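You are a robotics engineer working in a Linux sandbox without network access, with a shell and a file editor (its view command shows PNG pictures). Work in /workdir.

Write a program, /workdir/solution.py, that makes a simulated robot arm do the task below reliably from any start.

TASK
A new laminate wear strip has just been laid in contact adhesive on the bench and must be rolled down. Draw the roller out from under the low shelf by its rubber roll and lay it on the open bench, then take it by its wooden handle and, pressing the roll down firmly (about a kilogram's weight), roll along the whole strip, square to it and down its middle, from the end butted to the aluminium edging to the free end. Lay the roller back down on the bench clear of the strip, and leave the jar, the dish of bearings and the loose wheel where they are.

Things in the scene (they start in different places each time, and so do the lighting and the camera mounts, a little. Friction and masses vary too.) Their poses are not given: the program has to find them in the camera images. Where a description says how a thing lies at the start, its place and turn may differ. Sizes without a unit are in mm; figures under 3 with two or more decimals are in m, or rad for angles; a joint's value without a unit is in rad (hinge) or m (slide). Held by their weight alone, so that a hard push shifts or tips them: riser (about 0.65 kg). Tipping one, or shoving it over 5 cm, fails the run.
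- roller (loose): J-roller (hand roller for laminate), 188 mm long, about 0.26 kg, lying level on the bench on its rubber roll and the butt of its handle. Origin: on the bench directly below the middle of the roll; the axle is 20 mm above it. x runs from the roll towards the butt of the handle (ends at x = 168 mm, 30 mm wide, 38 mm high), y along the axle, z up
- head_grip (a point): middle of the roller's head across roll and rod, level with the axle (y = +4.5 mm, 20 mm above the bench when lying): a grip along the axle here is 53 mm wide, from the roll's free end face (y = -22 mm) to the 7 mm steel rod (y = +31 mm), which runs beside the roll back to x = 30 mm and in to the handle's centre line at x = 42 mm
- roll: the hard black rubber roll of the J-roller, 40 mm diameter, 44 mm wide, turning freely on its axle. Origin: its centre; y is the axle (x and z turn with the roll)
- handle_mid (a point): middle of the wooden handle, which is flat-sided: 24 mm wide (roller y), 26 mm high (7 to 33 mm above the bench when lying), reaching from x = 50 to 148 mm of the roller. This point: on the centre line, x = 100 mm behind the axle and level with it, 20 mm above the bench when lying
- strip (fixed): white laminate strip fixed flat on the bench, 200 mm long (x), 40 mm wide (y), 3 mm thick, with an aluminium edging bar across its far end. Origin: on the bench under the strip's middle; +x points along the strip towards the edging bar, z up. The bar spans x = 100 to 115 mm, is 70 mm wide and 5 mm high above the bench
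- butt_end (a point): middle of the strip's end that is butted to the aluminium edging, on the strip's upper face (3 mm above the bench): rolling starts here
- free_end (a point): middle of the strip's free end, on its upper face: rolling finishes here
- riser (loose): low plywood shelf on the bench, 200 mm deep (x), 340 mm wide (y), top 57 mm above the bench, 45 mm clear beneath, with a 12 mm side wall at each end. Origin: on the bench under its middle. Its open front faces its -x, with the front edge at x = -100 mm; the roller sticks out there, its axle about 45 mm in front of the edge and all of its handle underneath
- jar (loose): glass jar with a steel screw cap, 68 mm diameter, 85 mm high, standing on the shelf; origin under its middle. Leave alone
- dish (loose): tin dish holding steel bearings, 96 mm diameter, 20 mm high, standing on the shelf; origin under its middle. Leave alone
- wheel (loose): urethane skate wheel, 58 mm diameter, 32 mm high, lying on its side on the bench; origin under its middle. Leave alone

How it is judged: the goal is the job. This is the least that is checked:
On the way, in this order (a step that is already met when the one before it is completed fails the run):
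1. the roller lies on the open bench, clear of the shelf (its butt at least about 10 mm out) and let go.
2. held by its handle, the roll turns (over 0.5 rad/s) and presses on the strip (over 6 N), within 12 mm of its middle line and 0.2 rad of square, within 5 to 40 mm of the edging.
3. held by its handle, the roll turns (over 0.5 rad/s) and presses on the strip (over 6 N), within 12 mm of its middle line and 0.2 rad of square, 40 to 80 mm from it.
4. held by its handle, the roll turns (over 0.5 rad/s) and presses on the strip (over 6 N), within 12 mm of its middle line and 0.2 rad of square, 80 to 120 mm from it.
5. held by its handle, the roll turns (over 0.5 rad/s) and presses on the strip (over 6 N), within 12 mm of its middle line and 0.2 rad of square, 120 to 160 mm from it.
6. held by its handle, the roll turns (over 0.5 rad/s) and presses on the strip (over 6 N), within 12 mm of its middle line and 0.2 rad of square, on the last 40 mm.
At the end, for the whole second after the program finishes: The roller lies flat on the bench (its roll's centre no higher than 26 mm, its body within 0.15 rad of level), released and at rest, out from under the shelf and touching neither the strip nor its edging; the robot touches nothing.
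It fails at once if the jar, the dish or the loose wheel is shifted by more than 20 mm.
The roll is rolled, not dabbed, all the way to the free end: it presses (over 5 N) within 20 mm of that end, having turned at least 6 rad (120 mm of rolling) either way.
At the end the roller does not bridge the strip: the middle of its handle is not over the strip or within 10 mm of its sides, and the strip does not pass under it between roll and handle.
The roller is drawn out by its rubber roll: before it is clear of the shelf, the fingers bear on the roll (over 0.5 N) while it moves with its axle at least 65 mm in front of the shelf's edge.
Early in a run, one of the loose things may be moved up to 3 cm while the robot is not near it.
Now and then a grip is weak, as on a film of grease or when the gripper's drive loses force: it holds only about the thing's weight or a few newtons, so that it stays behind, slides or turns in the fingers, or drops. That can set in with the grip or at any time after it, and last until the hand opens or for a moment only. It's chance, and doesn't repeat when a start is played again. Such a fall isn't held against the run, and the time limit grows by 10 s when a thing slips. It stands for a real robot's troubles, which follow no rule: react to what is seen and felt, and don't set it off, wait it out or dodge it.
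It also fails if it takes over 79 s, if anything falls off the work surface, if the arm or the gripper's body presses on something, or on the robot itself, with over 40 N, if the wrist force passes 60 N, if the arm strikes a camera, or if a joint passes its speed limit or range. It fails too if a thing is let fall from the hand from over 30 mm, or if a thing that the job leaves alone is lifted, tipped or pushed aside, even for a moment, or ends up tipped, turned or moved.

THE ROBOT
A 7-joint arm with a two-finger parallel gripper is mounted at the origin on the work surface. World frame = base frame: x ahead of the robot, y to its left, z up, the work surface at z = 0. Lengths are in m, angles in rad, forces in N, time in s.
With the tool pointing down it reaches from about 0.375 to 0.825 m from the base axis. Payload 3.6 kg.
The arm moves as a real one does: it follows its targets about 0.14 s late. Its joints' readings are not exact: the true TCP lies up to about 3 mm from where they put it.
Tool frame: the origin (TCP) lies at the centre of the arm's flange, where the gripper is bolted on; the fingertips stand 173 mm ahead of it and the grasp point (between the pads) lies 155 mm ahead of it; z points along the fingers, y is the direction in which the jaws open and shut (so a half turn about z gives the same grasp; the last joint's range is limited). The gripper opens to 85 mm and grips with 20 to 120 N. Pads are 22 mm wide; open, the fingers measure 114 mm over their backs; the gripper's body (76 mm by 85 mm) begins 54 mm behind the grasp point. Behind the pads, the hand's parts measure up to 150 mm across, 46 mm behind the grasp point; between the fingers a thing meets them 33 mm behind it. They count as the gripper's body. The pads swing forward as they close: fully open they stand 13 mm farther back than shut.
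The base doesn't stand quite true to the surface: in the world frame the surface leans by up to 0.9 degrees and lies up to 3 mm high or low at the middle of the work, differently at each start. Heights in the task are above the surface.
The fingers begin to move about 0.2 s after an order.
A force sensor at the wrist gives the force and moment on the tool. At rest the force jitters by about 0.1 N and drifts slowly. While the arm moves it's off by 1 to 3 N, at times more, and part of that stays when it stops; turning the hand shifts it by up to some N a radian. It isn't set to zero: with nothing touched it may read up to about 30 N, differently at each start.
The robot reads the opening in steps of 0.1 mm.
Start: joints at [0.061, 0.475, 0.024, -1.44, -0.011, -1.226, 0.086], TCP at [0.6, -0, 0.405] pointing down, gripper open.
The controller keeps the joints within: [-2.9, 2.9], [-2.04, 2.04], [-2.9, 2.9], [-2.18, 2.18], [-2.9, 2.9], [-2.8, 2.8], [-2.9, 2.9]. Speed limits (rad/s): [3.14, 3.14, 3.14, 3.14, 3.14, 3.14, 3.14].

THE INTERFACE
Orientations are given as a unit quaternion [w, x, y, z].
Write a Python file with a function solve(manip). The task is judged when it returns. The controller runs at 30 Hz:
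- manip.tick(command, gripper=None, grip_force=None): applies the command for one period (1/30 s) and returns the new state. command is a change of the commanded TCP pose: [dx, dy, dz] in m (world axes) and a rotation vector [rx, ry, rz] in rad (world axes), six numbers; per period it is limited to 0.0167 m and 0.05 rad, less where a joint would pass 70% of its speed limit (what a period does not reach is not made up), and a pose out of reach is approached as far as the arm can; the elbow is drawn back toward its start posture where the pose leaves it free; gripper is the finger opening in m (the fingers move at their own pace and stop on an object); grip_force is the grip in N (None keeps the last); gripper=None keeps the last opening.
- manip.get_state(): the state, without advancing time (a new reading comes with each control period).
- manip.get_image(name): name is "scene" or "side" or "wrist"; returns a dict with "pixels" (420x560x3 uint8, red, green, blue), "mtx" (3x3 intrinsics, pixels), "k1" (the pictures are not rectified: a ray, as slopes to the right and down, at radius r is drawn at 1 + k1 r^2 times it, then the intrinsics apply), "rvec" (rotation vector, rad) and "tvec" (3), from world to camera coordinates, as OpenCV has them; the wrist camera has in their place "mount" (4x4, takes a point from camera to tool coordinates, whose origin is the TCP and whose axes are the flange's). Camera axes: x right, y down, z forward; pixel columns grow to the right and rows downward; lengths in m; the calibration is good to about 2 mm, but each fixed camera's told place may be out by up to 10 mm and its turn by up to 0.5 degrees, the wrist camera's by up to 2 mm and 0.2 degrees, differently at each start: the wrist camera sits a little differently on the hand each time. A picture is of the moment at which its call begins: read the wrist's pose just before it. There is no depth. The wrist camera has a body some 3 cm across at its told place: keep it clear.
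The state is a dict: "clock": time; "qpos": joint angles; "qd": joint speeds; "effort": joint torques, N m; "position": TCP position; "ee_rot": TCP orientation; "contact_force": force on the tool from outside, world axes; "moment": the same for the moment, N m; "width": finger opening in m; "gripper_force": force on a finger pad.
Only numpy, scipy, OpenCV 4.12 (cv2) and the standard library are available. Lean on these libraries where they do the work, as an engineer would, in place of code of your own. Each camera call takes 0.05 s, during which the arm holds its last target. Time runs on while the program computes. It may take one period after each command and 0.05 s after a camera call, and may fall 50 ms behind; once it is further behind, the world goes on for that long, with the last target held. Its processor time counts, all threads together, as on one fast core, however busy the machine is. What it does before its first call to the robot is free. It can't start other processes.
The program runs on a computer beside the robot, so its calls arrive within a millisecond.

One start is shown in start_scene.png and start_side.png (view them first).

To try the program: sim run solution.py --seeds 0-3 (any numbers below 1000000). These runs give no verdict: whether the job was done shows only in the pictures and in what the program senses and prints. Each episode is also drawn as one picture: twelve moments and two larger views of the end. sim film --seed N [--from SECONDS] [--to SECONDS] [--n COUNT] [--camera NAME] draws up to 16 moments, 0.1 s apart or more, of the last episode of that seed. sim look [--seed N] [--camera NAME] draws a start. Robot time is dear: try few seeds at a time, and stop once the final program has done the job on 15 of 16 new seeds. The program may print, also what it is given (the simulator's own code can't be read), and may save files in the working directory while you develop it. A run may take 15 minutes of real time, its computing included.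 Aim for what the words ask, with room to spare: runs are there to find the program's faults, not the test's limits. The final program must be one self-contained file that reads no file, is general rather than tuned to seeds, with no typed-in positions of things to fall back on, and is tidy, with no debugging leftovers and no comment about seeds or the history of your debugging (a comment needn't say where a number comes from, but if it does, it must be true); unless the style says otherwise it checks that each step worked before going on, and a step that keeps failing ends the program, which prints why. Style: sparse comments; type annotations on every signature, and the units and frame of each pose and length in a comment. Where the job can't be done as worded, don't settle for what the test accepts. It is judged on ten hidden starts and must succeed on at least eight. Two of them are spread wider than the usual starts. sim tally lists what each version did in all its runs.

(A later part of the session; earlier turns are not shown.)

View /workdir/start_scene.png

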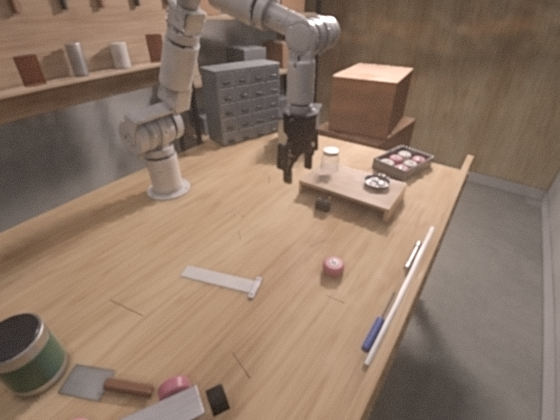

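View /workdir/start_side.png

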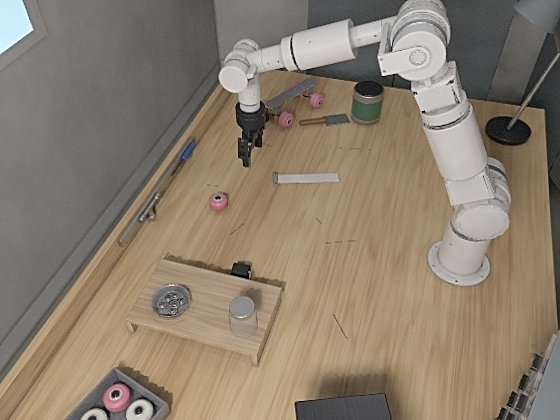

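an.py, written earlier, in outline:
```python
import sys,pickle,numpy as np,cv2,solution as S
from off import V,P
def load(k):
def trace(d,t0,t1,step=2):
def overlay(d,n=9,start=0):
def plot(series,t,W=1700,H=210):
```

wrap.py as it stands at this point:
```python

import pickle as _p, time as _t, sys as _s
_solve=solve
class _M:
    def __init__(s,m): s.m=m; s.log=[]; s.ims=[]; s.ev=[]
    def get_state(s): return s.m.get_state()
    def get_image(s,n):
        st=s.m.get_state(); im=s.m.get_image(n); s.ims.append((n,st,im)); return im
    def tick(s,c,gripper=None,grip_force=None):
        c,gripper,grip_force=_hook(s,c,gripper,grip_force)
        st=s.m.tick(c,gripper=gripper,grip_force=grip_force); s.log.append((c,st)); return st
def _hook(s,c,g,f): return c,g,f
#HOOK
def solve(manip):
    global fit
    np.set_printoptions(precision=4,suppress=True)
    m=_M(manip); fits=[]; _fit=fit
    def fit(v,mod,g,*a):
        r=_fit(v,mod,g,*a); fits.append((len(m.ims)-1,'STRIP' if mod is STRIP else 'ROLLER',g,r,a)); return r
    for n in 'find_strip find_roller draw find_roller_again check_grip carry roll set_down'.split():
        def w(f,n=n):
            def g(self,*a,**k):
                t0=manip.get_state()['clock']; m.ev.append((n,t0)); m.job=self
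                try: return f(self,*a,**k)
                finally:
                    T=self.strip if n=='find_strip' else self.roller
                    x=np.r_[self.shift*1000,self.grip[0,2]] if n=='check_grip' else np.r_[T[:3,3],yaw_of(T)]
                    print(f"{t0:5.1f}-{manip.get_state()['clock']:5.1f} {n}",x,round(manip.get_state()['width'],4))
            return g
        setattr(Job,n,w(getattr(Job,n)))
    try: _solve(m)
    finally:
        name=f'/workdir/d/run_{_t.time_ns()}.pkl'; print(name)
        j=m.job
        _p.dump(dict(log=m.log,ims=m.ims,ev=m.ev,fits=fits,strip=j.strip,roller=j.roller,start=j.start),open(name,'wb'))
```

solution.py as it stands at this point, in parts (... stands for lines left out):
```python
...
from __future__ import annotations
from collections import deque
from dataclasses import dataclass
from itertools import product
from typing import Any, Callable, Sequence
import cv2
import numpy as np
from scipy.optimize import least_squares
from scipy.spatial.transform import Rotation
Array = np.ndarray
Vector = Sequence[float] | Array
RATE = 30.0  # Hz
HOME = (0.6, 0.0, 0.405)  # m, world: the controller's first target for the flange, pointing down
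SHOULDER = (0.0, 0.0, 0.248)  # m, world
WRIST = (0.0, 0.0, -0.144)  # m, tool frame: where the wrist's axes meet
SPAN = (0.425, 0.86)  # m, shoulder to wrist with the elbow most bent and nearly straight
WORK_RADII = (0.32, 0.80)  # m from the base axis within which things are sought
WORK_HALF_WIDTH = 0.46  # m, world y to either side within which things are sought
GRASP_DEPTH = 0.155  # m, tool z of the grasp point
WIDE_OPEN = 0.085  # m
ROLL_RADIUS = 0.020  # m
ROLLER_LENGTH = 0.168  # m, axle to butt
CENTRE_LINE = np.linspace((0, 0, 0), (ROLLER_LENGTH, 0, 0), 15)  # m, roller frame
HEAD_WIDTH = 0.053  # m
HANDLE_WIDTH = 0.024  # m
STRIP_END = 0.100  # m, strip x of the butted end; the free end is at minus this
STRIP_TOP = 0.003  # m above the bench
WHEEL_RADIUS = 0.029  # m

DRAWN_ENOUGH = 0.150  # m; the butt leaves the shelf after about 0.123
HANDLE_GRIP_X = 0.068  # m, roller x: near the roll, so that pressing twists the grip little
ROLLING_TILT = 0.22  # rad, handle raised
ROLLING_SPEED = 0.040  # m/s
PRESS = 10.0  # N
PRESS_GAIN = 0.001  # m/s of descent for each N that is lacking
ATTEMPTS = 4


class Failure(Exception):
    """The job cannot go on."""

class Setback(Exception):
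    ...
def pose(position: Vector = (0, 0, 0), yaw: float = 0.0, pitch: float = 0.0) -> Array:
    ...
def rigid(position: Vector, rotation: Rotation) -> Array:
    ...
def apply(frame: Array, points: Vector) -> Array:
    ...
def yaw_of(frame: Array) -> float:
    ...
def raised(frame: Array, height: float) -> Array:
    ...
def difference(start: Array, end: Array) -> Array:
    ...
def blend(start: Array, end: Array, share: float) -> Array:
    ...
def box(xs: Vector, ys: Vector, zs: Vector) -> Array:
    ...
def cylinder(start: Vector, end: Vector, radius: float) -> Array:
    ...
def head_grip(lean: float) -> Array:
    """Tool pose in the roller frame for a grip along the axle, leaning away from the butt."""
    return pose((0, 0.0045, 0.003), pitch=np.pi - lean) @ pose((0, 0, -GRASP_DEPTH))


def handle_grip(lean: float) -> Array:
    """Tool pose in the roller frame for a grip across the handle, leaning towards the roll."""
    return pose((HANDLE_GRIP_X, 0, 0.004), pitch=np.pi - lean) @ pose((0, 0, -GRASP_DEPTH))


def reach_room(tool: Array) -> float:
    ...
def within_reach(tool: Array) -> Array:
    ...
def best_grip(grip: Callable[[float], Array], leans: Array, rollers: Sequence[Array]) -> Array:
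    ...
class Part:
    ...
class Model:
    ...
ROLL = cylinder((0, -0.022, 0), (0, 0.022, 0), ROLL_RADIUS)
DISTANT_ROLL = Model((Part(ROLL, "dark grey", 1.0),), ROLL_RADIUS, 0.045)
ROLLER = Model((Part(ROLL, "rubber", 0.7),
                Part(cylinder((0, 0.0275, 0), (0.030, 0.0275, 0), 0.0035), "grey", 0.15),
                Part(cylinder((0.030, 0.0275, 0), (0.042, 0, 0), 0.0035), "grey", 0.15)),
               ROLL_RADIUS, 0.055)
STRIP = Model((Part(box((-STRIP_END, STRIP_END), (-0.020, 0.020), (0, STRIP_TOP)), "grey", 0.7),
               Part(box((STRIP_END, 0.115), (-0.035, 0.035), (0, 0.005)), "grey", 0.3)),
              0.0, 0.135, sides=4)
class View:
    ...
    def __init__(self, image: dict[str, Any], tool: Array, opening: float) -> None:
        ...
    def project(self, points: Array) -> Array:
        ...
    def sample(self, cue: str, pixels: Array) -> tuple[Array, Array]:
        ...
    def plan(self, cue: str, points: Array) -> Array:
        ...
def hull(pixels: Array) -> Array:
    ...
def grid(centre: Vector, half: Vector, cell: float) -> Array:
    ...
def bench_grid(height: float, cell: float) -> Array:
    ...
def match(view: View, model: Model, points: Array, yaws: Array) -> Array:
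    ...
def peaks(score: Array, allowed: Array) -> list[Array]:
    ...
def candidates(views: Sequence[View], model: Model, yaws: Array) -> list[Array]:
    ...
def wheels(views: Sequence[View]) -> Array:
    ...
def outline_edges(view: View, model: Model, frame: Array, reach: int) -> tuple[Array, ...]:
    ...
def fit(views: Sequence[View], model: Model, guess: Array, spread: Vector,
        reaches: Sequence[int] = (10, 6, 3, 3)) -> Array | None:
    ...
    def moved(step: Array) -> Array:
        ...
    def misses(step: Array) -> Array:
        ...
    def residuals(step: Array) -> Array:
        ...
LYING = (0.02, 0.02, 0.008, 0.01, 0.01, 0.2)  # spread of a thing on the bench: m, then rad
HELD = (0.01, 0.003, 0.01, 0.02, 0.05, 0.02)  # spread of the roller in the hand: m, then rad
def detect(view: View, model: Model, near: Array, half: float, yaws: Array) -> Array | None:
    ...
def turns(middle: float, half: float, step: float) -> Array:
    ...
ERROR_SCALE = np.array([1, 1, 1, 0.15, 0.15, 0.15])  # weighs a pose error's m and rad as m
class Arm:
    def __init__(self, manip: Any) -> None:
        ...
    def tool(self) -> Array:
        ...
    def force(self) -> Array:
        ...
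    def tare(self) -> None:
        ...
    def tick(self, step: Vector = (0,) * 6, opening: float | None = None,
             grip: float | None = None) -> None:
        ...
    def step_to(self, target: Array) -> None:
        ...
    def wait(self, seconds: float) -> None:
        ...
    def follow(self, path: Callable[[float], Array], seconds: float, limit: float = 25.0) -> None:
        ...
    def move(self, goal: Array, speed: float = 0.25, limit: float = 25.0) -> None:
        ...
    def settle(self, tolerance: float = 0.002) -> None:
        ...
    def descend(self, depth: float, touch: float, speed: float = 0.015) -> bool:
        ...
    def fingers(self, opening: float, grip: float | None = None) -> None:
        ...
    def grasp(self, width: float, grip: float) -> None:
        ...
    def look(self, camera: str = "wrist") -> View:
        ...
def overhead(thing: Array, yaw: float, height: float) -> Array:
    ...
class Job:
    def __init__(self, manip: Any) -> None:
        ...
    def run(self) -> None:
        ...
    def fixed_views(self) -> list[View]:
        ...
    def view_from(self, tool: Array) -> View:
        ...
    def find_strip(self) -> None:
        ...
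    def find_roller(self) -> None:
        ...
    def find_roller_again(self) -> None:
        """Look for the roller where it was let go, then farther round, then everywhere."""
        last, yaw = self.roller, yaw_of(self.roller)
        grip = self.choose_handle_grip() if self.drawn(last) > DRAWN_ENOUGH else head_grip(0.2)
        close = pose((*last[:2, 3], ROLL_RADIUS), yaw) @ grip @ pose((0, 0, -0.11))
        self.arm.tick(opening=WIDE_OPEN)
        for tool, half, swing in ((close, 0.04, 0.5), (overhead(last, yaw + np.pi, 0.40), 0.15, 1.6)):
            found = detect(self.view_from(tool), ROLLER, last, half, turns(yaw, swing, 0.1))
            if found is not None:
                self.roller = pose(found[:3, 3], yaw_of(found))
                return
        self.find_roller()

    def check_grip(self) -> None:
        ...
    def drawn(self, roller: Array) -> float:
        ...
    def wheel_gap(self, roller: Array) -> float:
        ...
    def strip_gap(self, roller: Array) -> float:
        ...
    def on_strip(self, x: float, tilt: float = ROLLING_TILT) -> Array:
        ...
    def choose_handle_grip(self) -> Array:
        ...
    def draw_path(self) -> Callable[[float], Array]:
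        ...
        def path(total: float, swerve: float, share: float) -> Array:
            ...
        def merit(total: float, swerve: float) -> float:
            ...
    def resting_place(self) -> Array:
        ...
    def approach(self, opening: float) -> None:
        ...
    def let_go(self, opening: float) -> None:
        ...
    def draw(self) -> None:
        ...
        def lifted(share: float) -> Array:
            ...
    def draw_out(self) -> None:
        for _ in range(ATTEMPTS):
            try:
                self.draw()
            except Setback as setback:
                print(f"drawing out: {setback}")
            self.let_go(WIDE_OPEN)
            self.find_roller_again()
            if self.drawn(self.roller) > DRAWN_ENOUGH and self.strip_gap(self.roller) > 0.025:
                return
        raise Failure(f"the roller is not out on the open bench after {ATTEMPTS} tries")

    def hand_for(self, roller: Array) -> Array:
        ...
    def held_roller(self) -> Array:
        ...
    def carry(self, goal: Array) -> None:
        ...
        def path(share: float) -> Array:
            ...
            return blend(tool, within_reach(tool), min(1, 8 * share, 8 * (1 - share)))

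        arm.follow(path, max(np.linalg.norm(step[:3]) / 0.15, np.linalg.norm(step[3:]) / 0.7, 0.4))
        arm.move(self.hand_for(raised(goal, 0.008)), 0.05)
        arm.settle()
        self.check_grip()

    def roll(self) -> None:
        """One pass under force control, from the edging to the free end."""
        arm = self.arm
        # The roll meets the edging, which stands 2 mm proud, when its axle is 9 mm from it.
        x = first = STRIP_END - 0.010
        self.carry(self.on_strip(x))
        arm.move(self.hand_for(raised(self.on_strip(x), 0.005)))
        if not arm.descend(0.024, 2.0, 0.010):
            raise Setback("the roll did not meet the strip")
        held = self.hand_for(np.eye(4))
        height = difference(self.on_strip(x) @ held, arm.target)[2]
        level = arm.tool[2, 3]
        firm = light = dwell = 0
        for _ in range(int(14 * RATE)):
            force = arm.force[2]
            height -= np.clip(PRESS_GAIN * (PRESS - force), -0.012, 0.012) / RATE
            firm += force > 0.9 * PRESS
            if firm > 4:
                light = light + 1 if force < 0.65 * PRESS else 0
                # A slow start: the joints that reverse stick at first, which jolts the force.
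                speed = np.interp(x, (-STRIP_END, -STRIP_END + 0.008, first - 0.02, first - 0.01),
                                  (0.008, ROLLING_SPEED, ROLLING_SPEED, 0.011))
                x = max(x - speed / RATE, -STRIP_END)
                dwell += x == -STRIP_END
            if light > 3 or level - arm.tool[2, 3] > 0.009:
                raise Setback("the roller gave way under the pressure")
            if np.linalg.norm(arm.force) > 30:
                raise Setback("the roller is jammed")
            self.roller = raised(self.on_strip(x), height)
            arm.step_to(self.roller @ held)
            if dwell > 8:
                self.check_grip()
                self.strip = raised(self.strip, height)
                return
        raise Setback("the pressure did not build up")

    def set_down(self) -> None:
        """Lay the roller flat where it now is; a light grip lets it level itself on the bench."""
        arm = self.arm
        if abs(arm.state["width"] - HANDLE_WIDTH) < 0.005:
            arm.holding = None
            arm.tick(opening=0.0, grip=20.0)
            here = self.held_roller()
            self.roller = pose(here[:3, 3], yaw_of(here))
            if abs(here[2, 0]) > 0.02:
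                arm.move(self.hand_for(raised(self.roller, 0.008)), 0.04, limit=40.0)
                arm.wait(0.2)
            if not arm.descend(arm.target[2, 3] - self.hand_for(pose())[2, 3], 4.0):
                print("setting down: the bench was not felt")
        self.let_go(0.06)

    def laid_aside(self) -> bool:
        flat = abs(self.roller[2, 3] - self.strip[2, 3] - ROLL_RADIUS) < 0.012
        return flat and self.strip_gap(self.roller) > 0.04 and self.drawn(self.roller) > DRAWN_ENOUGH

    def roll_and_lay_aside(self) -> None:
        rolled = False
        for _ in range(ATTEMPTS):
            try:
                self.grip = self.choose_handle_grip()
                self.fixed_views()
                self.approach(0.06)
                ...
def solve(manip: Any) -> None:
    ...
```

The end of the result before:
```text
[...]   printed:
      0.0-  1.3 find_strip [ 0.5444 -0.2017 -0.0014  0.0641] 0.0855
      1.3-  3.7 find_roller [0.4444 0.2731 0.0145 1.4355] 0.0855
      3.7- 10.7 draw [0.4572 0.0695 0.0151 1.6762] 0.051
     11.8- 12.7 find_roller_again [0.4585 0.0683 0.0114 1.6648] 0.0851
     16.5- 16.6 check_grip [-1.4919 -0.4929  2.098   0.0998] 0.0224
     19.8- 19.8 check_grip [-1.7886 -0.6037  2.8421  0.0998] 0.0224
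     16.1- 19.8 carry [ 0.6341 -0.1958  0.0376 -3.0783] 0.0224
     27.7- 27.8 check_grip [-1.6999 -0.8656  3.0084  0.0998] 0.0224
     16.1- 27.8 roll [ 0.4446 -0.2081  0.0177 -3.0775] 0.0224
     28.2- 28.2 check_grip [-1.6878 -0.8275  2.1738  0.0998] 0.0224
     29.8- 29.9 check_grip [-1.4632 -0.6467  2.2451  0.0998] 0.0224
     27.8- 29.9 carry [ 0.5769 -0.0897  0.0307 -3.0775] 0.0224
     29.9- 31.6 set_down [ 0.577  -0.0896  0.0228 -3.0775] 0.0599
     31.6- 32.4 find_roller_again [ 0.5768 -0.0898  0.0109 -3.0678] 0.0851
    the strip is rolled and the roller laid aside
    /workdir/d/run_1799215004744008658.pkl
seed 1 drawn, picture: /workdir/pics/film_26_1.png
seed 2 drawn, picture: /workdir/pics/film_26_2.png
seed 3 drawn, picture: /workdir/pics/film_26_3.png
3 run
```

```bash
cd /workdir; python3 -c "
from an import *
o=[]
for k in('160153','822527','008658'):
  d=load(k);t,e,g=errs(d);F=g('contact_force');F=F-F[3]
  o.append(plot([('err rad tan z',e,-8,8),('F xyz',F,-10,30)],t))
  print(np.abs(g('qpos')).max(0))
cv2.imwrite('m.png',np.vstack(o))"
```

View /workdir/m.png

View /workdir/pics/film_26_2.png

```text
[0.545 0.838 0.253 1.925 0.408 1.228 1.809]
[0.76  0.904 0.21  2.132 0.196 1.299 2.376]
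[0.725 0.856 0.245 2.036 0.44  1.245 1.935]
```

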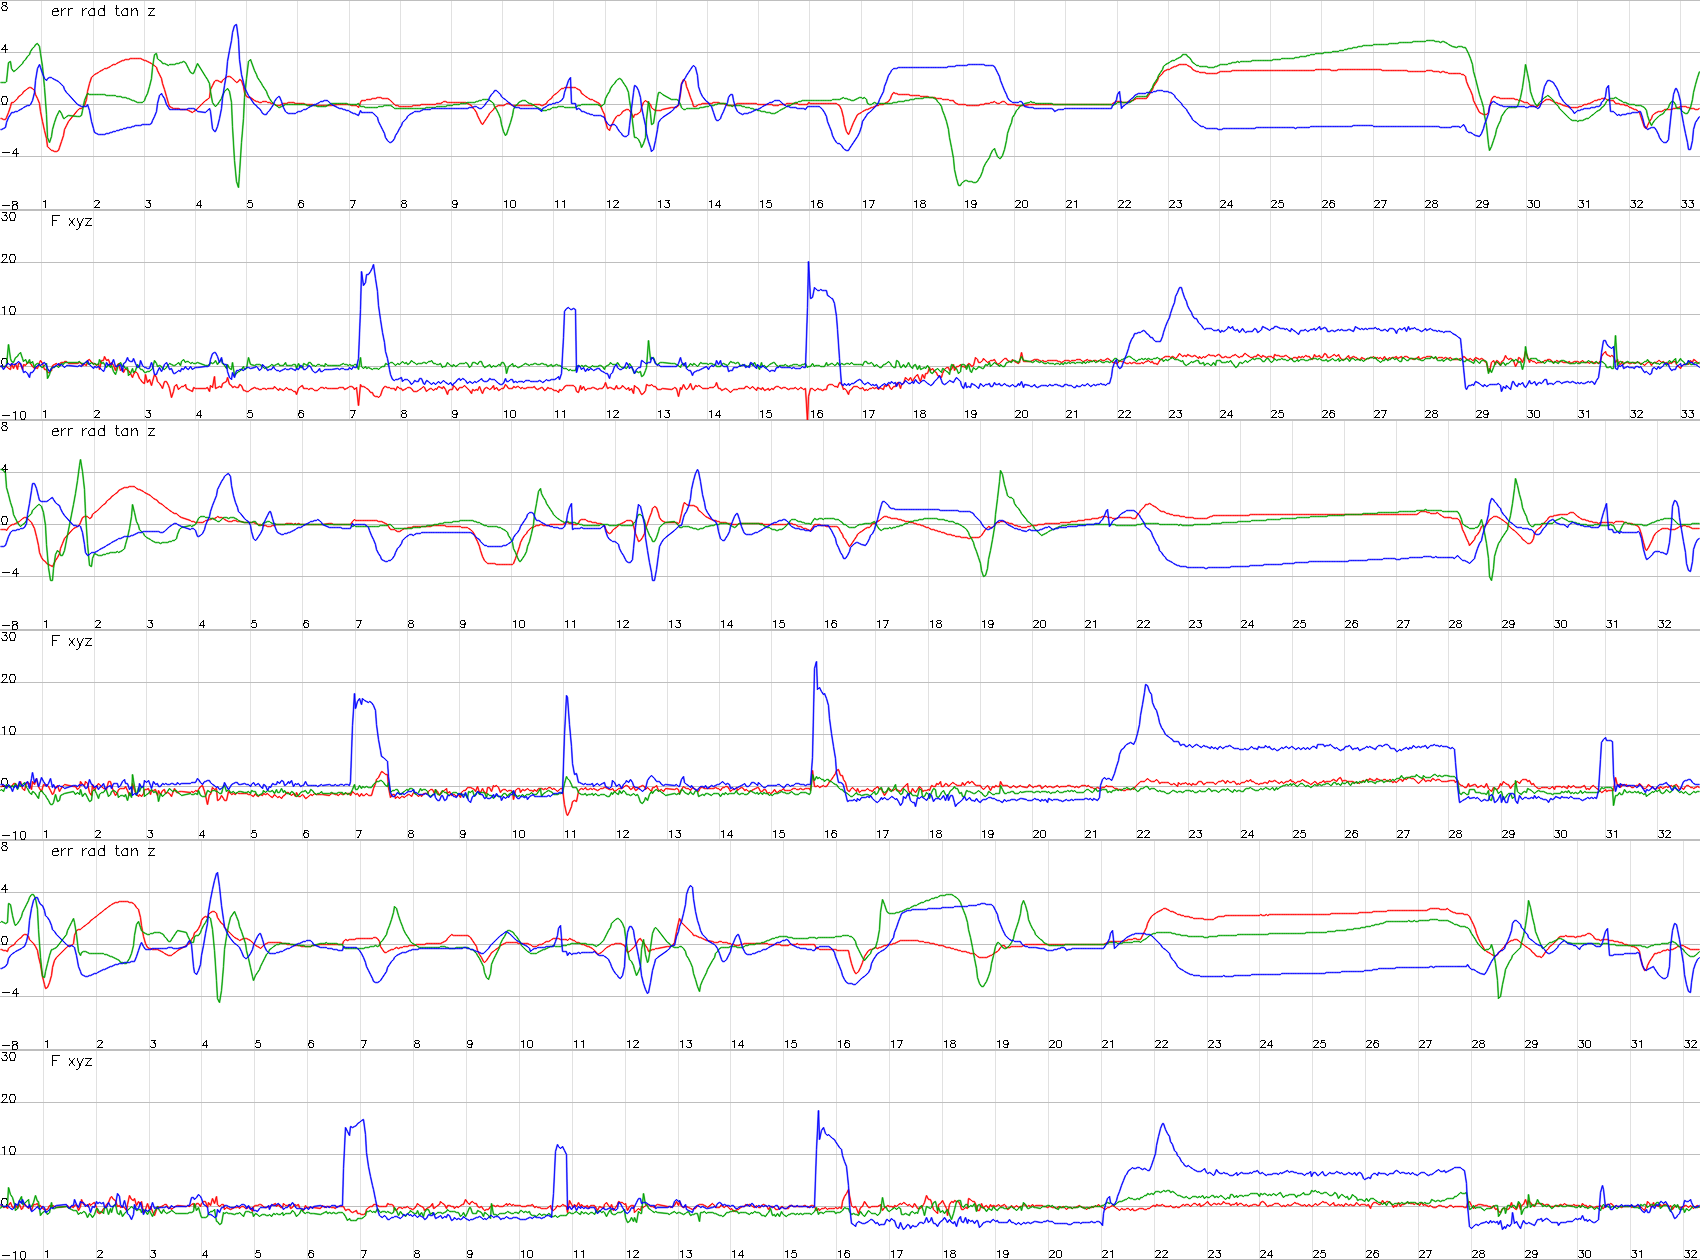

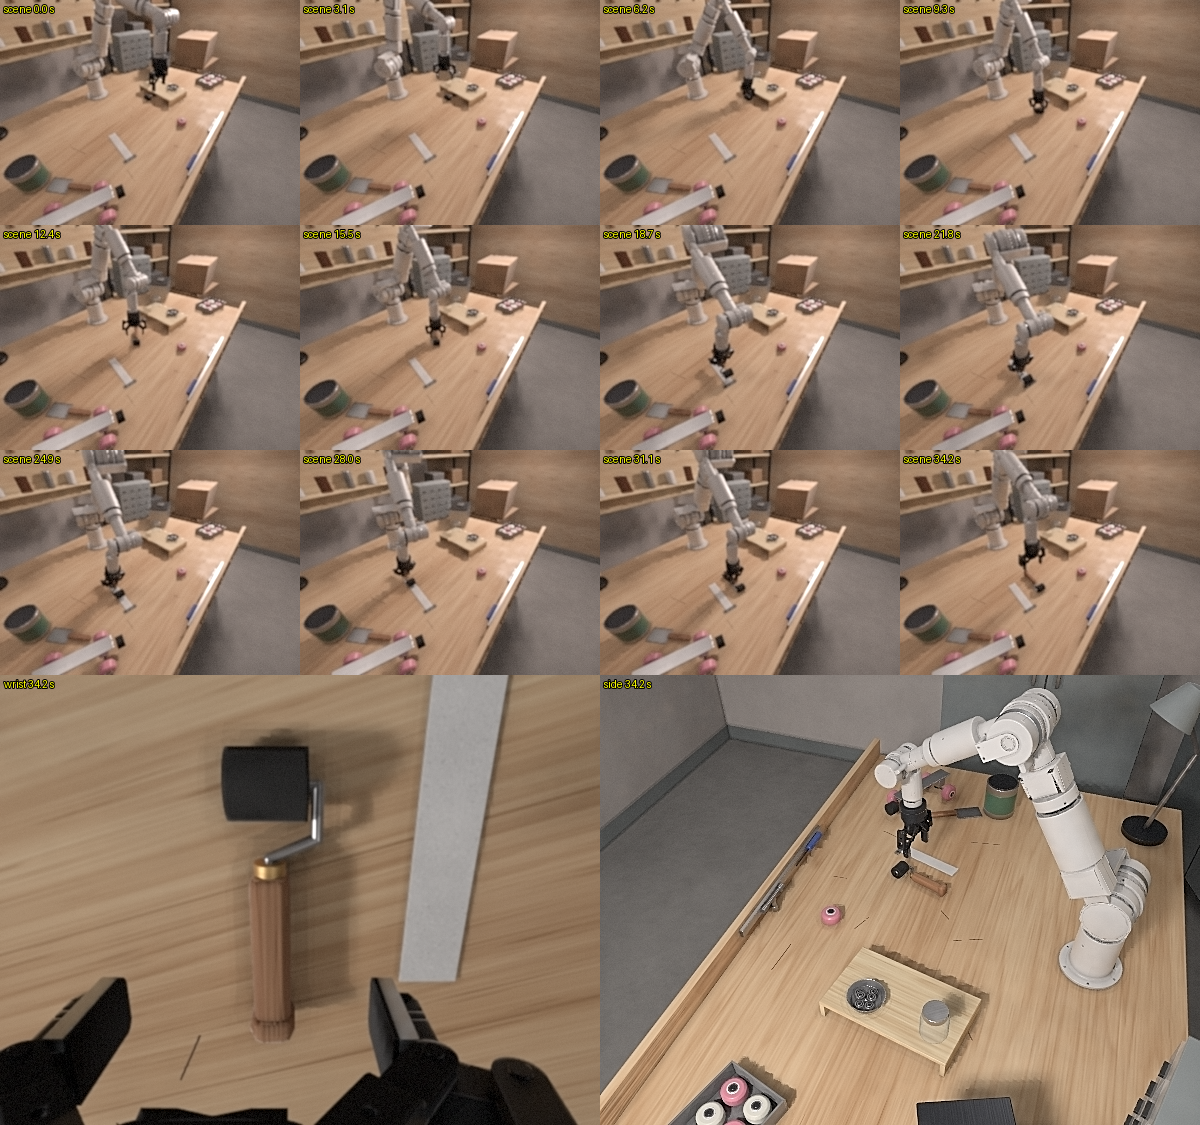

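```bash
cd /workdir; python3 - <<'E'
s=open('solution.py').read()
def R(a,b):
    global s
    assert s.count(a)==1,(a,s.count(a)); s=s.replace(a,b)
R("(0, 0.0045, 0.003)","(0, 0.0045, 0.005)")
R("(HANDLE_GRIP_X, 0, 0.004)","(HANDLE_GRIP_X, 0, 0.0065)")
R("PRESS_GAIN = 0.001 ","PRESS_GAIN = 0.0012 ")
R("first - 0.02, first - 0.01),","first - 0.018, first - 0.007),")
R("ROLLING_SPEED, 0.011))","ROLLING_SPEED, 0.005))")
R("flat = abs(self.roller[2, 3] - self.strip[2, 3] - ROLL_RADIUS) < 0.012","flat = self.roller[2, 3] - self.strip[2, 3] < ROLL_RADIUS + 0.008")
open('solution.py','w').write(s)
E
cat > mk.py <<'E'
import sys
hooks={
'none':'',
'faultA':'''
def _hook(s,c,g,f):
    t=s.m.get_state()['clock']; last=[e for e in s.ev if e[0]!='check_grip'][-1]; st=s.__dict__.setdefault('st',set())
    j=s.job
    if 'a' not in st and last[0]=='draw' and j.arm.holding and j.drawn(j.roller)>0.04: st.add('a'); print('INJECT draw',t); return c,0.06,f
    if 'b' not in st and last[0]=='carry' and j.arm.holding and j.arm.force[2]>8 and apply(np.linalg.inv(j.strip),j.roller[:3,3])[0]<-0.06: st.add('b'); print('INJECT press',t); return c,0.0,20.
    return c,g,f
''',
'faultB':'''
def _hook(s,c,g,f):
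    t=s.m.get_state()['clock']; last=[e for e in s.ev if e[0]!='check_grip'][-1]; st=s.__dict__.setdefault('st',set())
    j=s.job; n=sum(e[0]=='carry' for e in s.ev)
    if 'a' not in st and last[0]=='carry' and t-last[1]>1.7: st.add('a'); print('INJECT drop',t); return c,0.04,f
    if 'b' not in st and last[0]=='carry' and n==3 and t-last[1]>0.6: st.add('b'); print('INJECT drop2',t); return c,0.04,f
    return c,g,f
'''}
s=open('solution.py').read()
if sys.argv[1]=='ends':
    s=s.replace("x = first = STRIP_END - 0.010","x = first = STRIP_END + 0.004").replace("max(x - speed / RATE, -STRIP_END)","max(x - min(speed,0.008 if abs(x)>0.08 else 1) / RATE, -STRIP_END-0.014)").replace("x == -STRIP_END","x == -STRIP_END-0.014").replace("light > 3","light > 300").replace("> 0.009:","> 0.02:").replace("14 * RATE","25*RATE")
    hooks['ends']=''
open(f'dev_{sys.argv[1]}.py','w').write(s+open('wrap.py').read().replace('#HOOK',hooks[sys.argv[1]]))
E
for h in ends faultA faultB; do python3 mk.py $h; done
sim run dev_ends.py --seeds 4 | grep -v check_grip; sim run dev_faultA.py --seeds 5; sim run dev_faultB.py --seeds 6
```

```text
seed 4: ran (39.34 s, 0.09 s of it while the program computed)
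  peaks (forces smoothed over 0.04 s; joint_speed as a share of its limit): {'wrist_N': 16.38, 'joint_speed': 0.52}
  printed:
      0.0-  1.1 find_strip [ 0.5531 -0.1828  0.004  -0.2881] 0.0855
      1.1-  3.5 find_roller [0.5111 0.2783 0.0193 1.4329] 0.0855
      3.5- 10.5 draw [0.4837 0.0802 0.0176 1.4316] 0.0512
     11.6- 12.5 find_roller_again [0.4851 0.0783 0.0163 1.4324] 0.0851
     15.8- 19.3 carry [ 0.6527 -0.2122  0.043   2.8529] 0.0223
     15.8- 33.5 roll [ 0.4438 -0.1504  0.0188  2.8535] 0.0223
     33.5- 35.6 carry [ 0.6223 -0.0889  0.0318  2.8535] 0.0223
     35.6- 37.3 set_down [ 0.6225 -0.0888  0.0238  2.8535] 0.0599
     37.3- 38.0 find_roller_again [ 0.6202 -0.0901  0.0134  2.8606] 0.0851
    the strip is rolled and the roller laid aside
    /workdir/d/run_1799215080238061746.pkl
seed 4 drawn, picture: /workdir/pics/film_27_4.png
1 run
seed 5: ran (40.58 s, 0.09 s of it while the program computed)
  peaks (forces smoothed over 0.04 s; joint_speed as a share of its limit): {'wrist_N': 16.95, 'joint_speed': 0.61}
  printed:
      0.0-  1.4 find_strip [ 0.5299 -0.2644 -0.003  -0.1461] 0.0855
      1.4-  3.5 find_roller [0.4486 0.1294 0.017  1.3133] 0.0855
    INJECT draw 7.875
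      3.5-  8.1 draw [0.4529 0.0595 0.0153 1.4565] 0.059
    drawing out: the roller slipped in the fingers
      9.2- 10.0 find_roller_again [0.4522 0.0773 0.0111 1.4121] 0.0851
     10.0- 16.9 draw [ 0.4434 -0.0729  0.0137  1.5012] 0.0512
     18.1- 18.9 find_roller_again [ 0.4445 -0.076   0.0109  1.5111] 0.0851
     22.6- 22.7 check_grip [-0.3398  0.1134  0.4909  0.0998] 0.0223
     25.4- 25.5 check_grip [-0.6416  0.0024  1.2951  0.0998] 0.0223
     22.2- 25.5 carry [ 0.6189 -0.2774  0.036   2.9946] 0.0223
    INJECT press 32.975
     34.4- 34.5 check_grip [-0.7074 -0.1088  1.7221  0.0998] 0.0223
     22.2- 34.5 roll [ 0.431  -0.2499  0.016   2.9955] 0.0223
     34.9- 34.9 check_grip [-0.626  -0.1837  0.8222  0.0998] 0.0223
     36.5- 36.6 check_grip [-0.4316  0.2067  1.1954  0.0998] 0.0223
     34.5- 36.6 carry [ 0.5851 -0.1616  0.029   2.9955] 0.0223
     36.6- 38.5 set_down [ 0.5853 -0.1618  0.0213  2.9955] 0.0599
     38.5- 39.3 find_roller_again [ 0.5849 -0.1619  0.0097  3.0095] 0.0851
    the strip is rolled and the roller laid aside
    /workdir/d/run_1799215113049728535.pkl
seed 5 drawn, picture: /workdir/pics/film_28_5.png
1 run
seed 6: ran (47.0 s, 0.15 s of it while the program computed)
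  peaks (forces smoothed over 0.04 s; joint_speed as a share of its limit): {'wrist_N': 14.16, 'joint_speed': 0.55}
  printed:
      0.0-  1.6 find_strip [ 0.489  -0.2891  0.0061 -0.0824] 0.0855
      1.6-  4.0 find_roller [0.6157 0.214  0.0178 1.5962] 0.0855
      4.0- 11.3 draw [0.578  0.0135 0.0187 1.3432] 0.0512
     12.5- 13.3 find_roller_again [0.578  0.0135 0.0177 1.3546] 0.0851
     17.1- 17.1 check_grip [-0.9672  0.759   1.777   0.0998] 0.0221
    INJECT drop 18.3833
     16.7- 18.6 carry [ 0.5888 -0.1985  0.0422  2.4867] 0.0305
     16.7- 18.6 roll [ 0.5888 -0.1985  0.0422  2.4867] 0.0305
    rolling: the roller slipped in the fingers
     18.6- 19.7 set_down [ 0.5888 -0.1985  0.0422  2.4867] 0.0599
     19.7- 20.4 find_roller_again [ 0.5824 -0.2025  0.0178  2.3247] 0.0851
     24.2- 24.2 check_grip [-0.9921  0.4415  1.5203  0.0998] 0.0221
     25.9- 26.0 check_grip [-1.4112  0.3067  1.7584  0.0998] 0.0221
     23.8- 26.0 carry [ 0.5787 -0.2963  0.045   3.0575] 0.0221
     35.0- 35.0 check_grip [-1.5208  0.2919  2.229   0.0998] 0.0221
     23.8- 35.0 roll [ 0.3893 -0.2808  0.0257  3.0592] 0.0221
     35.4- 35.5 check_grip [-1.4424  0.1463  1.3169  0.0998] 0.0221
    INJECT drop2 35.65
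     35.0- 35.9 carry [ 0.438  -0.2487  0.0396  3.0592] 0.0305
    laying aside: the roller slipped in the fingers
     35.9- 37.0 set_down [ 0.438  -0.2487  0.0396  3.0592] 0.0599
     37.0- 37.7 find_roller_again [ 0.4346 -0.2496  0.0228  3.0194] 0.0851
     41.4- 41.5 check_grip [-0.7832 -0.1489  2.2972  0.0998] 0.0221
     42.9- 42.9 check_grip [-0.808   0.4077  1.5161  0.0998] 0.0228
     41.0- 42.9 carry [ 0.5375 -0.183   0.0388  3.0591] 0.0228
     42.9- 44.9 set_down [ 0.5379 -0.1833  0.03    3.0592] 0.0599
     44.9- 45.6 find_roller_again [ 0.5369 -0.1833  0.0171  3.0648] 0.0851
    the strip is rolled and the roller laid aside
    /workdir/d/run_1799215154244971910.pkl
seed 6 drawn, picture: /workdir/pics/film_29_6.png
1 run
```

```bash
cd /workdir; python3 -c "
from an import *
d=load('728535'); trace(d,32.6,34.4,5); trace(d,36.4,38,4)
t,e,g=errs(d);F=g('contact_force'); k=(t>26)&(t<29); print((F[k,2]-F[np.searchsorted(t,25.3),2]).round(0))
d=load('061746'); t,e,g=errs(d); k=(t>20.5)&(t<33.4)
grip=S.handle_grip(.1)
for i in np.where(k)[0][::7]:
    T=S.rigid(g('position')[i],S.Rotation.from_quat(np.roll(g('ee_rot')[i],-1)))
    print(round(t[i],1),((np.linalg.inv(d['strip'])@T@np.linalg.inv(grip))[:3,3]*1000).round(1),(g('contact_force')[i]-g('contact_force')[np.searchsorted(t,19.3)]).round(1))
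for i,n,gg,r,a in d['fits'][5:8]: v=V(d['ims'][i]); print((grip@np.linalg.inv(v.tool)@r)[:3,3]*1000)
"
```

```text
32.74 [ 471.4 -256.2  181.2] [ 471.4 -256.2  181.2] [0. 0. 0.] [0. 0. 0.] 22.3 119
32.91 [ 464.8 -255.2  181.1] [ 464.8 -255.2  181.2] [ 0.3 -0.2  0.3] [ 0.01 -0.02 -0.01] 22.3 119
33.08 [ 458.2 -254.2  181.2] [ 458.3 -254.2  181.2] [-0.1 -0.4  0.7] [ 0.03 -0.02 -0.01] 22.3 119
33.24 [ 451.6 -253.3  181.2] [ 451.7 -253.3  181.3] [0.  0.3 1. ] [ 0.02 -0.02 -0.01] 22.3 119
33.41 [ 445.  -252.3  181.3] [ 445.1 -252.3  181.3] [-0.6 -0.4  0.9] [ 0.03 -0.01 -0.01] 22.3 119
33.58 [ 438.4 -251.3  181.3] [ 438.5 -251.4  181.4] [-0.2 -0.3  0.5] [0.02 0.01 0.  ] 22.3 119
33.74 [ 431.8 -250.3  181.3] [ 431.9 -250.4  181.4] [ 0.4 -0.4  0.5] [ 0.04  0.   -0.01] 22.3 119
33.91 [ 425.9 -249.5  181.3] [ 425.3 -249.5  181.4] [-0.2 -0.4  0.6] [ 0.05  0.01 -0.01] 22.3 119
34.08 [ 422.8 -249.   181.3] [ 420.1 -248.7  181.5] [-0.3  0.3  0.6] [ 0.07  0.02 -0.01] 22.3 119
34.24 [ 421.7 -248.9  181.3] [ 417.3 -248.3  181.5] [-0.1  0.4  0.4] [ 0.05  0.03 -0.01] 22.3 119
36.51 [ 533.7 -153.7  181.1] [ 533.7 -153.7  181.1] [0. 0. 0.] [0. 0. 0.] 22.3 118
36.69 [ 533.7 -153.7  180.1] [ 533.6 -153.9  180.9] [ 0.1 -0.3  0. ] [-0.01  0.   -0.  ] 22.3 118
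36.83 [ 533.7 -153.7  178.1] [ 533.7 -153.9  179.8] [-0.2 -0.4 -0.1] [-0.01  0.01  0.01] 22.3 118
36.96 [ 533.7 -153.7  176.1] [ 533.6 -153.9  177.8] [-0.1 -0.  -0.3] [-0.01  0.01  0.01] 22.3 118
37.09 [ 533.7 -153.7  174.1] [ 533.2 -153.9  175.7] [-0.   0.  -0.4] [ 0.01  0.   -0.01] 22.3 118
37.23 [ 533.7 -153.7  172.1] [ 533.1 -153.9  173.6] [-0.1 -0.3  0.3] [0.   0.01 0.01] 22.3 118
37.36 [ 533.7 -153.7  172.9] [ 533.3 -154.   172. ] [-0.9  0.6 10.3] [ 0.23 -0.13  0.03] 22.3 119
37.49 [ 533.7 -153.7  172.9] [ 533.3 -153.9  172.1] [0.2 0.3 9. ] [ 0.18 -0.32  0.02] 22.3 119
37.62 [ 533.7 -153.7  172.9] [ 533.1 -153.9  171.9] [-0.2  0.   2.8] [-0.01  0.06  0.01] 30.6 0
37.76 [ 533.7 -153.7  172.9] [ 532.9 -153.9  171.9] [-0.2  0.   2.8] [-0.01  0.06  0.  ] 50.5 0
37.89 [ 533.7 -153.7  172.9] [ 532.8 -153.9  172. ] [-0.  -0.1  2.8] [-0.01  0.05  0.01] 59.9 0
[ 0.  1.  1.  0.  0.  1.  1.  0.  0.  0.  0.  0.  0. -0.  0.  0.  0.  0.
  0.  0.  0.  0.  0.  0.  0.  0.  1.  0.  0.  0.  0.  1.  3.  4.  4.  4.
  3.  3.  4.  5.  6.  7.  8.  9. 10. 11. 11. 11. 11. 11. 11. 11. 10. 10.
 10. 10. 10. 10. 10. 10. 10. 10. 10.  9.  9.  9.  9. 10. 10. 11. 12. 12.
 13. 14. 14. 15. 15. 16. 16. 17. 17. 17. 16. 15. 14. 14. 13. 12. 11. 11.]
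20.5 [102.7  -0.3  28.1] [-0.   0.1  0.1]
20.7 [102.7  -0.3  25.7] [-0.4 -0.1  0. ]
21.0 [103.1  -0.3  25.3] [-0.2 -0.2  3. ]
21.2 [103.5  -0.4  24.8] [-0.5  0.4  9.6]
21.4 [103.6  -0.4  24.7] [-0.   0.2 10. ]
21.7 [103.6  -0.4  24.8] [0.  0.3 9.7]
21.9 [103.6  -0.4  24.7] [ 0.1  0.2 10.2]
22.1 [102.7  -0.4  24.3] [ 0.7  0.4 15. ]
22.4 [101.2  -0.3  24.4] [ 0.7  0.1 14.3]
22.6 [99.3 -0.3 24.7] [ 0.4  0.1 10.5]
22.8 [97.8 -0.3 24.8] [-0.   0.3  9.8]
23.1 [95.9 -0.3 24.6] [-1.1  0.3  9.4]
23.3 [93.6 -0.3 24.3] [-1.7  0.8  8.6]
23.5 [91.3 -0.3 23.6] [-2.5  0.8  7.2]
23.8 [89.  -0.3 23.6] [ 0.1 -0.1  1.7]
24.0 [87.  -0.3 23.4] [0.  0.6 4. ]
24.2 [85.6 -0.3 23. ] [0.2 0.4 8.9]
24.5 [84.  -0.3 22.9] [0.7 0.3 9.7]
24.7 [82.1 -0.3 23. ] [0.3 0.7 9.9]
24.9 [80.2 -0.3 23. ] [0.8 0.1 9.8]
25.2 [73.  -0.2 23. ] [0.8 0.3 9.9]
25.4 [63.8 -0.2 23.1] [0.5 0.6 9.9]
25.6 [54.5 -0.1 23.2] [0.8 0.4 9.7]
25.9 [45.2 -0.1 23.3] [ 0.3  0.1 10.4]
26.1 [35.8 -0.  23.4] [ 0.6  0.2 10.8]
26.3 [26.5  0.  23.5] [0.1 0.6 9.4]
26.6 [17.2  0.1 23.5] [ 1.  -0.1 10.3]
26.8 [ 7.9  0.1 23.6] [0.6 0.3 9.9]
27.0 [-1.5  0.2 23.7] [ 0.4  0.4 10. ]
27.3 [-10.8   0.2  23.8] [ 0.4  0.3 10.4]
27.5 [-20.1   0.3  23.9] [0.7 0.2 9.8]
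27.7 [-29.4   0.3  24. ] [ 0.4  0.2 10.3]
28.0 [-38.8   0.4  24.1] [0.5 0.4 9.7]
28.2 [-48.1   0.4  24.2] [0.3 0.4 9.8]
28.4 [-57.4   0.4  24.3] [0.9 0.6 9.9]
28.7 [-66.8   0.5  24.4] [ 0.6  0.  10.4]
28.9 [-76.1   0.5  24.5] [0.8 0.6 9.8]
29.1 [-81.1   0.6  24.5] [0.6 0.6 9.9]
29.4 [-83.1   0.6  24.5] [0.5 0.3 9.9]
29.6 [-85.    0.6  24.5] [0.4 0.3 9.9]
29.8 [-86.9   0.6  24.6] [ 0.4 -0.2 10. ]
30.1 [-88.7   0.6  24.6] [0.5 0.2 9.6]
30.3 [-90.6   0.6  24.6] [0.5 0.2 9.5]
30.5 [-92.4   0.6  24.6] [0.3 0.5 9.8]
30.8 [-94.3   0.6  24.6] [ 0.4  0.5 10. ]
31.0 [-96.2   0.6  24.7] [0.3 0.4 9.4]
31.2 [-98.    0.6  24.7] [ 0.5  0.1 10. ]
31.5 [-99.9   0.6  24.7] [0.5 0.3 9.9]
31.7 [-102.     0.6   24.7] [-0.3  0.7  9.9]
31.9 [-104.3    0.7   24.5] [-0.8  0.6  8.9]
32.2 [-106.7    0.7   24.1] [-1.9  0.6  7.7]
32.4 [-109.     0.6   23.4] [-2.1  1.4  6.9]
32.6 [-111.5    0.6   22.3] [-3.1  1.4  5.8]
32.9 [-111.9    0.7   21.8] [-2.   1.  11.8]
33.1 [-112.2    0.7   21.9] [-0.2  0.2  8.7]
33.3 [-112.9    0.7   21.9] [0.3 0.3 9.1]
[-0.856 -0.413  1.387]
[-0.932 -0.362  1.703]
[-1.044 -0.232  2.769]
```

```bash
cd /workdir; python3 - <<'E'
s=open('solution.py').read()
def R(a,b):
    global s
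    assert s.count(a)==1,(a,s.count(a)); s=s.replace(a,b)
def B(a,b,new):
    global s
    i=s.index(a); j=s.index(b,i); s=s[:i]+new+s[j:]
B("PRESS_GAIN =","ATTEMPTS","PRESS_GAINS = (0.0001, 0.002)  # m and m/s of descent for each N that is lacking\n")
B("    def roll(self)","    def laid_aside",'''    def roll(self) -> None:
        """One pass under force control, from the edging to the free end."""
        arm = self.arm
        # Strip x (m). The roll meets the edging, 2 mm proud, when its axle is 9 mm from it.
        first, last = STRIP_END - 0.011, -STRIP_END - 0.002
        self.carry(self.on_strip(first))
        arm.move(self.hand_for(raised(self.on_strip(first), 0.005)))
        if not arm.descend(0.024, 2.0, 0.010):
            raise Setback("the roll did not meet the strip")
        held = self.hand_for(np.eye(4))
        height = difference(self.on_strip(first) @ held, arm.target)[2]  # m above the plan
        touched = arm.tool[2, 3]  # m, world z of the flange
        x, firm, light, dwell = first, 0, 0, 0
        for _ in range(int(12 * RATE)):
            force = arm.force[2]
            lack = np.clip(PRESS - force, -8.0, 5.0)
            height -= PRESS_GAINS[1] * lack / RATE
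            if firm < 5:
                firm += force > 0.9 * PRESS
                if firm == 5:
                    self.check_grip()
            elif force > 0.7 * PRESS:
                # A slow start: the joints that reverse stick at first, which jolts the force.
                speed = np.interp(x, (last, last + 0.008, first - 0.018, first - 0.007),
                                  (0.008, ROLLING_SPEED, ROLLING_SPEED, 0.005))
                x = max(x - speed / RATE, last)
                light = 0
                dwell += x == last
            elif x < first - 0.010:
                light += 1
            if light > 3 or touched - arm.tool[2, 3] > 0.009:
                raise Setback("the roller gave way under the pressure")
            if np.linalg.norm(arm.force) > 30:
                raise Setback("the roller is jammed")
            self.roller = raised(self.on_strip(x), height - PRESS_GAINS[0] * lack)
            arm.step_to(self.roller @ held)
            if dwell > 8:
                self.check_grip()
                self.strip = raised(self.strip, height)
                return
        raise Setback("the pressure did not build up")

    def set_down(self) -> None:
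        """If the roller is in the hand, level it and lower it where it is. Then let go."""
        arm = self.arm
        if abs(arm.state["width"] - HANDLE_WIDTH) < 0.005:
            arm.holding = None
            here = self.held_roller()
            self.roller = pose(here[:3, 3], yaw_of(here))
            if abs(here[2, 0]) > 0.02:
                arm.move(self.hand_for(raised(self.roller, 0.010)), 0.04, limit=45.0)
                arm.wait(0.2)
            if not arm.descend(self.held_roller()[2, 3], 3.5):
                print("setting down: the bench was not felt")
        self.let_go(0.06)

''')
R(" and self.strip_gap(self.roller) > 0.025:",":")
R("the roller is not out on the open bench after","the roller is not clear of the shelf after")
R('''        return flat and self.strip_gap(self.roller) > 0.04 and self.drawn(self.roller) > DRAWN_ENOUGH''','''        clear = self.strip_gap(self.roller) > 0.04 and self.drawn(self.roller) > DRAWN_ENOUGH
        return flat and clear''')
R('''        self.arm.tick(opening=WIDE_OPEN)
        for tool, half, swing in ((close, 0.04, 0.5), (overhead(last, yaw + np.pi, 0.40), 0.15, 1.6)):
''','''        far = overhead(last, yaw + np.pi, 0.40)
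        self.arm.tick(opening=WIDE_OPEN)
        for tool, half, swing in ((close, 0.04, 0.5), (far, 0.15, 1.6)):
''')
open('solution.py','w').write(s)
m=open('mk.py').read()
m=m.replace("return c,0.0,20.","return c,0.0245,f").replace("j.drawn(j.roller)>0.04: st.add('a'); print('INJECT draw',t); return c,0.06,f","False: pass")
m=m.replace("'faultB':","""'faultC':'''
def _hook(s,c,g,f):
    t=s.m.get_state()['clock']; last=[e for e in s.ev if e[0]!='check_grip'][-1]; st=s.__dict__.setdefault('st',set())
    j=s.job; n=sum(e[0]=='check_grip' for e in s.ev)
    if 'a' not in st and n==2 and j.arm.force[2]>1.5: st.add('a'); print('INJECT loose at touch',t); return c,0.0245,f
    return c,g,f
''',
'faultB':""")
open('mk.py','w').write(m)
E
awk 'length>100' solution.py
for h in faultA faultC; do python3 mk.py $h; done
sim run dev_faultA.py --seeds 7; sim run dev_faultC.py --seeds 8
```

```text
seed 7: ran (51.95 s, 0.2 s of it while the program computed)
  peaks (forces smoothed over 0.04 s; joint_speed as a share of its limit): {'wrist_N': 14.72, 'joint_speed': 0.57}
  printed:
      0.0-  1.7 find_strip [ 0.4977 -0.3012  0.0002 -0.185 ] 0.0855
      1.7-  4.2 find_roller [0.5269 0.2196 0.0184 1.6482] 0.0855
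      4.2- 11.4 draw [0.5412 0.0201 0.0218 1.6459] 0.051
     12.6- 13.4 find_roller_again [0.5437 0.0186 0.0168 1.6444] 0.0851
     17.1- 17.2 check_grip [-0.97   -0.7225  0.7385  0.0998] 0.0221
     20.3- 20.4 check_grip [-1.1691 -0.8324  1.2644  0.0998] 0.0221
     16.7- 20.4 carry [ 0.5851 -0.3174  0.0392  2.9561] 0.0221
     22.3- 22.4 check_grip [-1.2187 -0.7837  2.3188  0.0998] 0.0221
    INJECT press 27.7417
     16.7- 28.1 roll [ 0.4307 -0.2887  0.0174  2.9566] 0.0244
    rolling: the roller gave way under the pressure
     28.1- 30.6 set_down [ 0.431  -0.2888  0.0184  2.9566] 0.0599
     30.6- 31.4 find_roller_again [ 0.4356 -0.2896  0.0155  2.9565] 0.0851
     35.1- 35.2 check_grip [-0.49   -1.1862  0.7716  0.0998] 0.022
     37.0- 37.1 check_grip [-0.6573 -1.2162  0.5669  0.0998] 0.022
     34.7- 37.1 carry [ 0.5849 -0.3175  0.0392  2.9566] 0.022
     39.0- 39.1 check_grip [-0.7222 -1.1397  1.8246  0.0998] 0.022
     46.0- 46.0 check_grip [-0.695  -1.2659  1.5583  0.0998] 0.022
     34.7- 46.0 roll [ 0.3974 -0.2824  0.0191  2.9566] 0.022
     46.4- 46.5 check_grip [-0.6429 -1.4     0.5514  0.0998] 0.022
     48.1- 48.1 check_grip [-0.4266 -1.1199  0.6577  0.0998] 0.022
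     46.0- 48.1 carry [ 0.5568 -0.2007  0.0321  2.9566] 0.022
     48.1- 49.8 set_down [ 0.557  -0.2007  0.0242  2.9566] 0.0599
     49.8- 50.6 find_roller_again [ 0.5552 -0.2009  0.0128  2.9763] 0.0851
    the strip is rolled and the roller laid aside
    /workdir/d/run_1799215281958066107.pkl
seed 7 drawn, picture: /workdir/pics/film_30_7.png
1 run
seed 8: ran (71.07 s, 0.2 s of it while the program computed)
  peaks (forces smoothed over 0.04 s; joint_speed as a share of its limit): {'wrist_N': 17.15, 'joint_speed': 0.62}
  printed:
      0.0-  1.4 find_strip [ 0.5307 -0.2392  0.003   0.2052] 0.0855
      1.4-  3.9 find_roller [0.5201 0.2668 0.0178 1.4631] 0.0855
      3.9- 10.9 draw [0.4961 0.0683 0.0181 1.4493] 0.051
     12.1- 12.9 find_roller_again [0.4976 0.0678 0.0152 1.457 ] 0.0851
     16.6- 16.7 check_grip [-0.2756 -0.7319 -0.0785  0.0998] 0.022
     20.2- 20.3 check_grip [-0.468  -0.7604  0.4832  0.0998] 0.022
     16.2- 20.3 carry [ 0.6178 -0.221   0.042  -2.9371] 0.022
    INJECT loose at touch 21.875
     16.2- 22.9 roll [ 0.6179 -0.2211  0.0098 -2.9364] 0.0244
    rolling: the roller gave way under the pressure
     22.9- 25.8 set_down [ 0.6179 -0.2211  0.0098 -2.9364] 0.0599
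     25.8- 26.6 find_roller_again [ 0.6174 -0.2219  0.0183 -2.937 ] 0.0851
     30.3- 30.3 check_grip [-0.4805 -0.5989  0.9297  0.0998] 0.0221
     31.4- 31.5 check_grip [-0.431  -0.8263  0.3875  0.0998] 0.0221
     29.9- 31.5 carry [ 0.6179 -0.2211  0.0419 -2.9364] 0.0221
     33.5- 33.6 check_grip [-0.4837 -0.6725  1.6271  0.0998] 0.0221
     29.9- 35.9 roll [ 0.5972 -0.2254  0.0215 -2.9364] 0.0232
    rolling: the roller gave way under the pressure
     35.9- 39.0 set_down [ 0.5975 -0.2255  0.0227 -2.9364] 0.0599
     39.0- 39.7 find_roller_again [ 0.5974 -0.2255  0.018  -2.9476] 0.0851
     43.4- 43.5 check_grip [-0.5588 -0.835   1.3961  0.0998] 0.023
     44.5- 44.5 check_grip [-0.7204 -0.9567  1.3141  0.0998] 0.023
     43.0- 44.5 carry [ 0.6175 -0.2211  0.0419 -2.9365] 0.023
     47.6- 47.6 check_grip [-0.7204 -0.9567  1.3141  0.0998] 0.0228
     43.0- 47.6 roll [ 0.6179 -0.2211  0.0079 -2.9364] 0.0228
    rolling: the roller has shifted in the hand
     47.6- 50.0 set_down [ 0.6179 -0.2211  0.0079 -2.9364] 0.0599
     50.0- 50.8 find_roller_again [ 0.6173 -0.2216  0.0184 -2.9415] 0.0851
     54.5- 54.5 check_grip [-0.3059 -0.6656  0.7451  0.0998] 0.0221
     55.7- 55.7 check_grip [-0.3219 -0.8995  0.3803  0.0998] 0.0221
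     54.1- 55.7 carry [ 0.6179 -0.2211  0.0419 -2.9364] 0.0221
     57.7- 57.8 check_grip [-0.4397 -0.6423  1.7416  0.0998] 0.0221
     64.7- 64.7 check_grip [-0.2727 -0.9307  0.9626  0.0998] 0.0221
     54.1- 64.7 roll [ 0.4309 -0.26    0.0235 -2.9364] 0.0221
     65.1- 65.2 check_grip [-0.2246 -1.0717 -0.0433  0.0998] 0.0221
     66.8- 66.8 check_grip [-0.0397 -0.7603  0.1808  0.0998] 0.0221
     64.7- 66.8 carry [ 0.5472 -0.1237  0.0366 -2.9364] 0.0221
     66.8- 68.9 set_down [ 0.5474 -0.1237  0.0288 -2.9364] 0.0599
     68.9- 69.7 find_roller_again [ 0.5467 -0.1241  0.0143 -2.9357] 0.0851
    the strip is rolled and the roller laid aside
    /workdir/d/run_1799215343999599943.pkl
seed 8 drawn, picture: /workdir/pics/film_31_8.png
1 run
```

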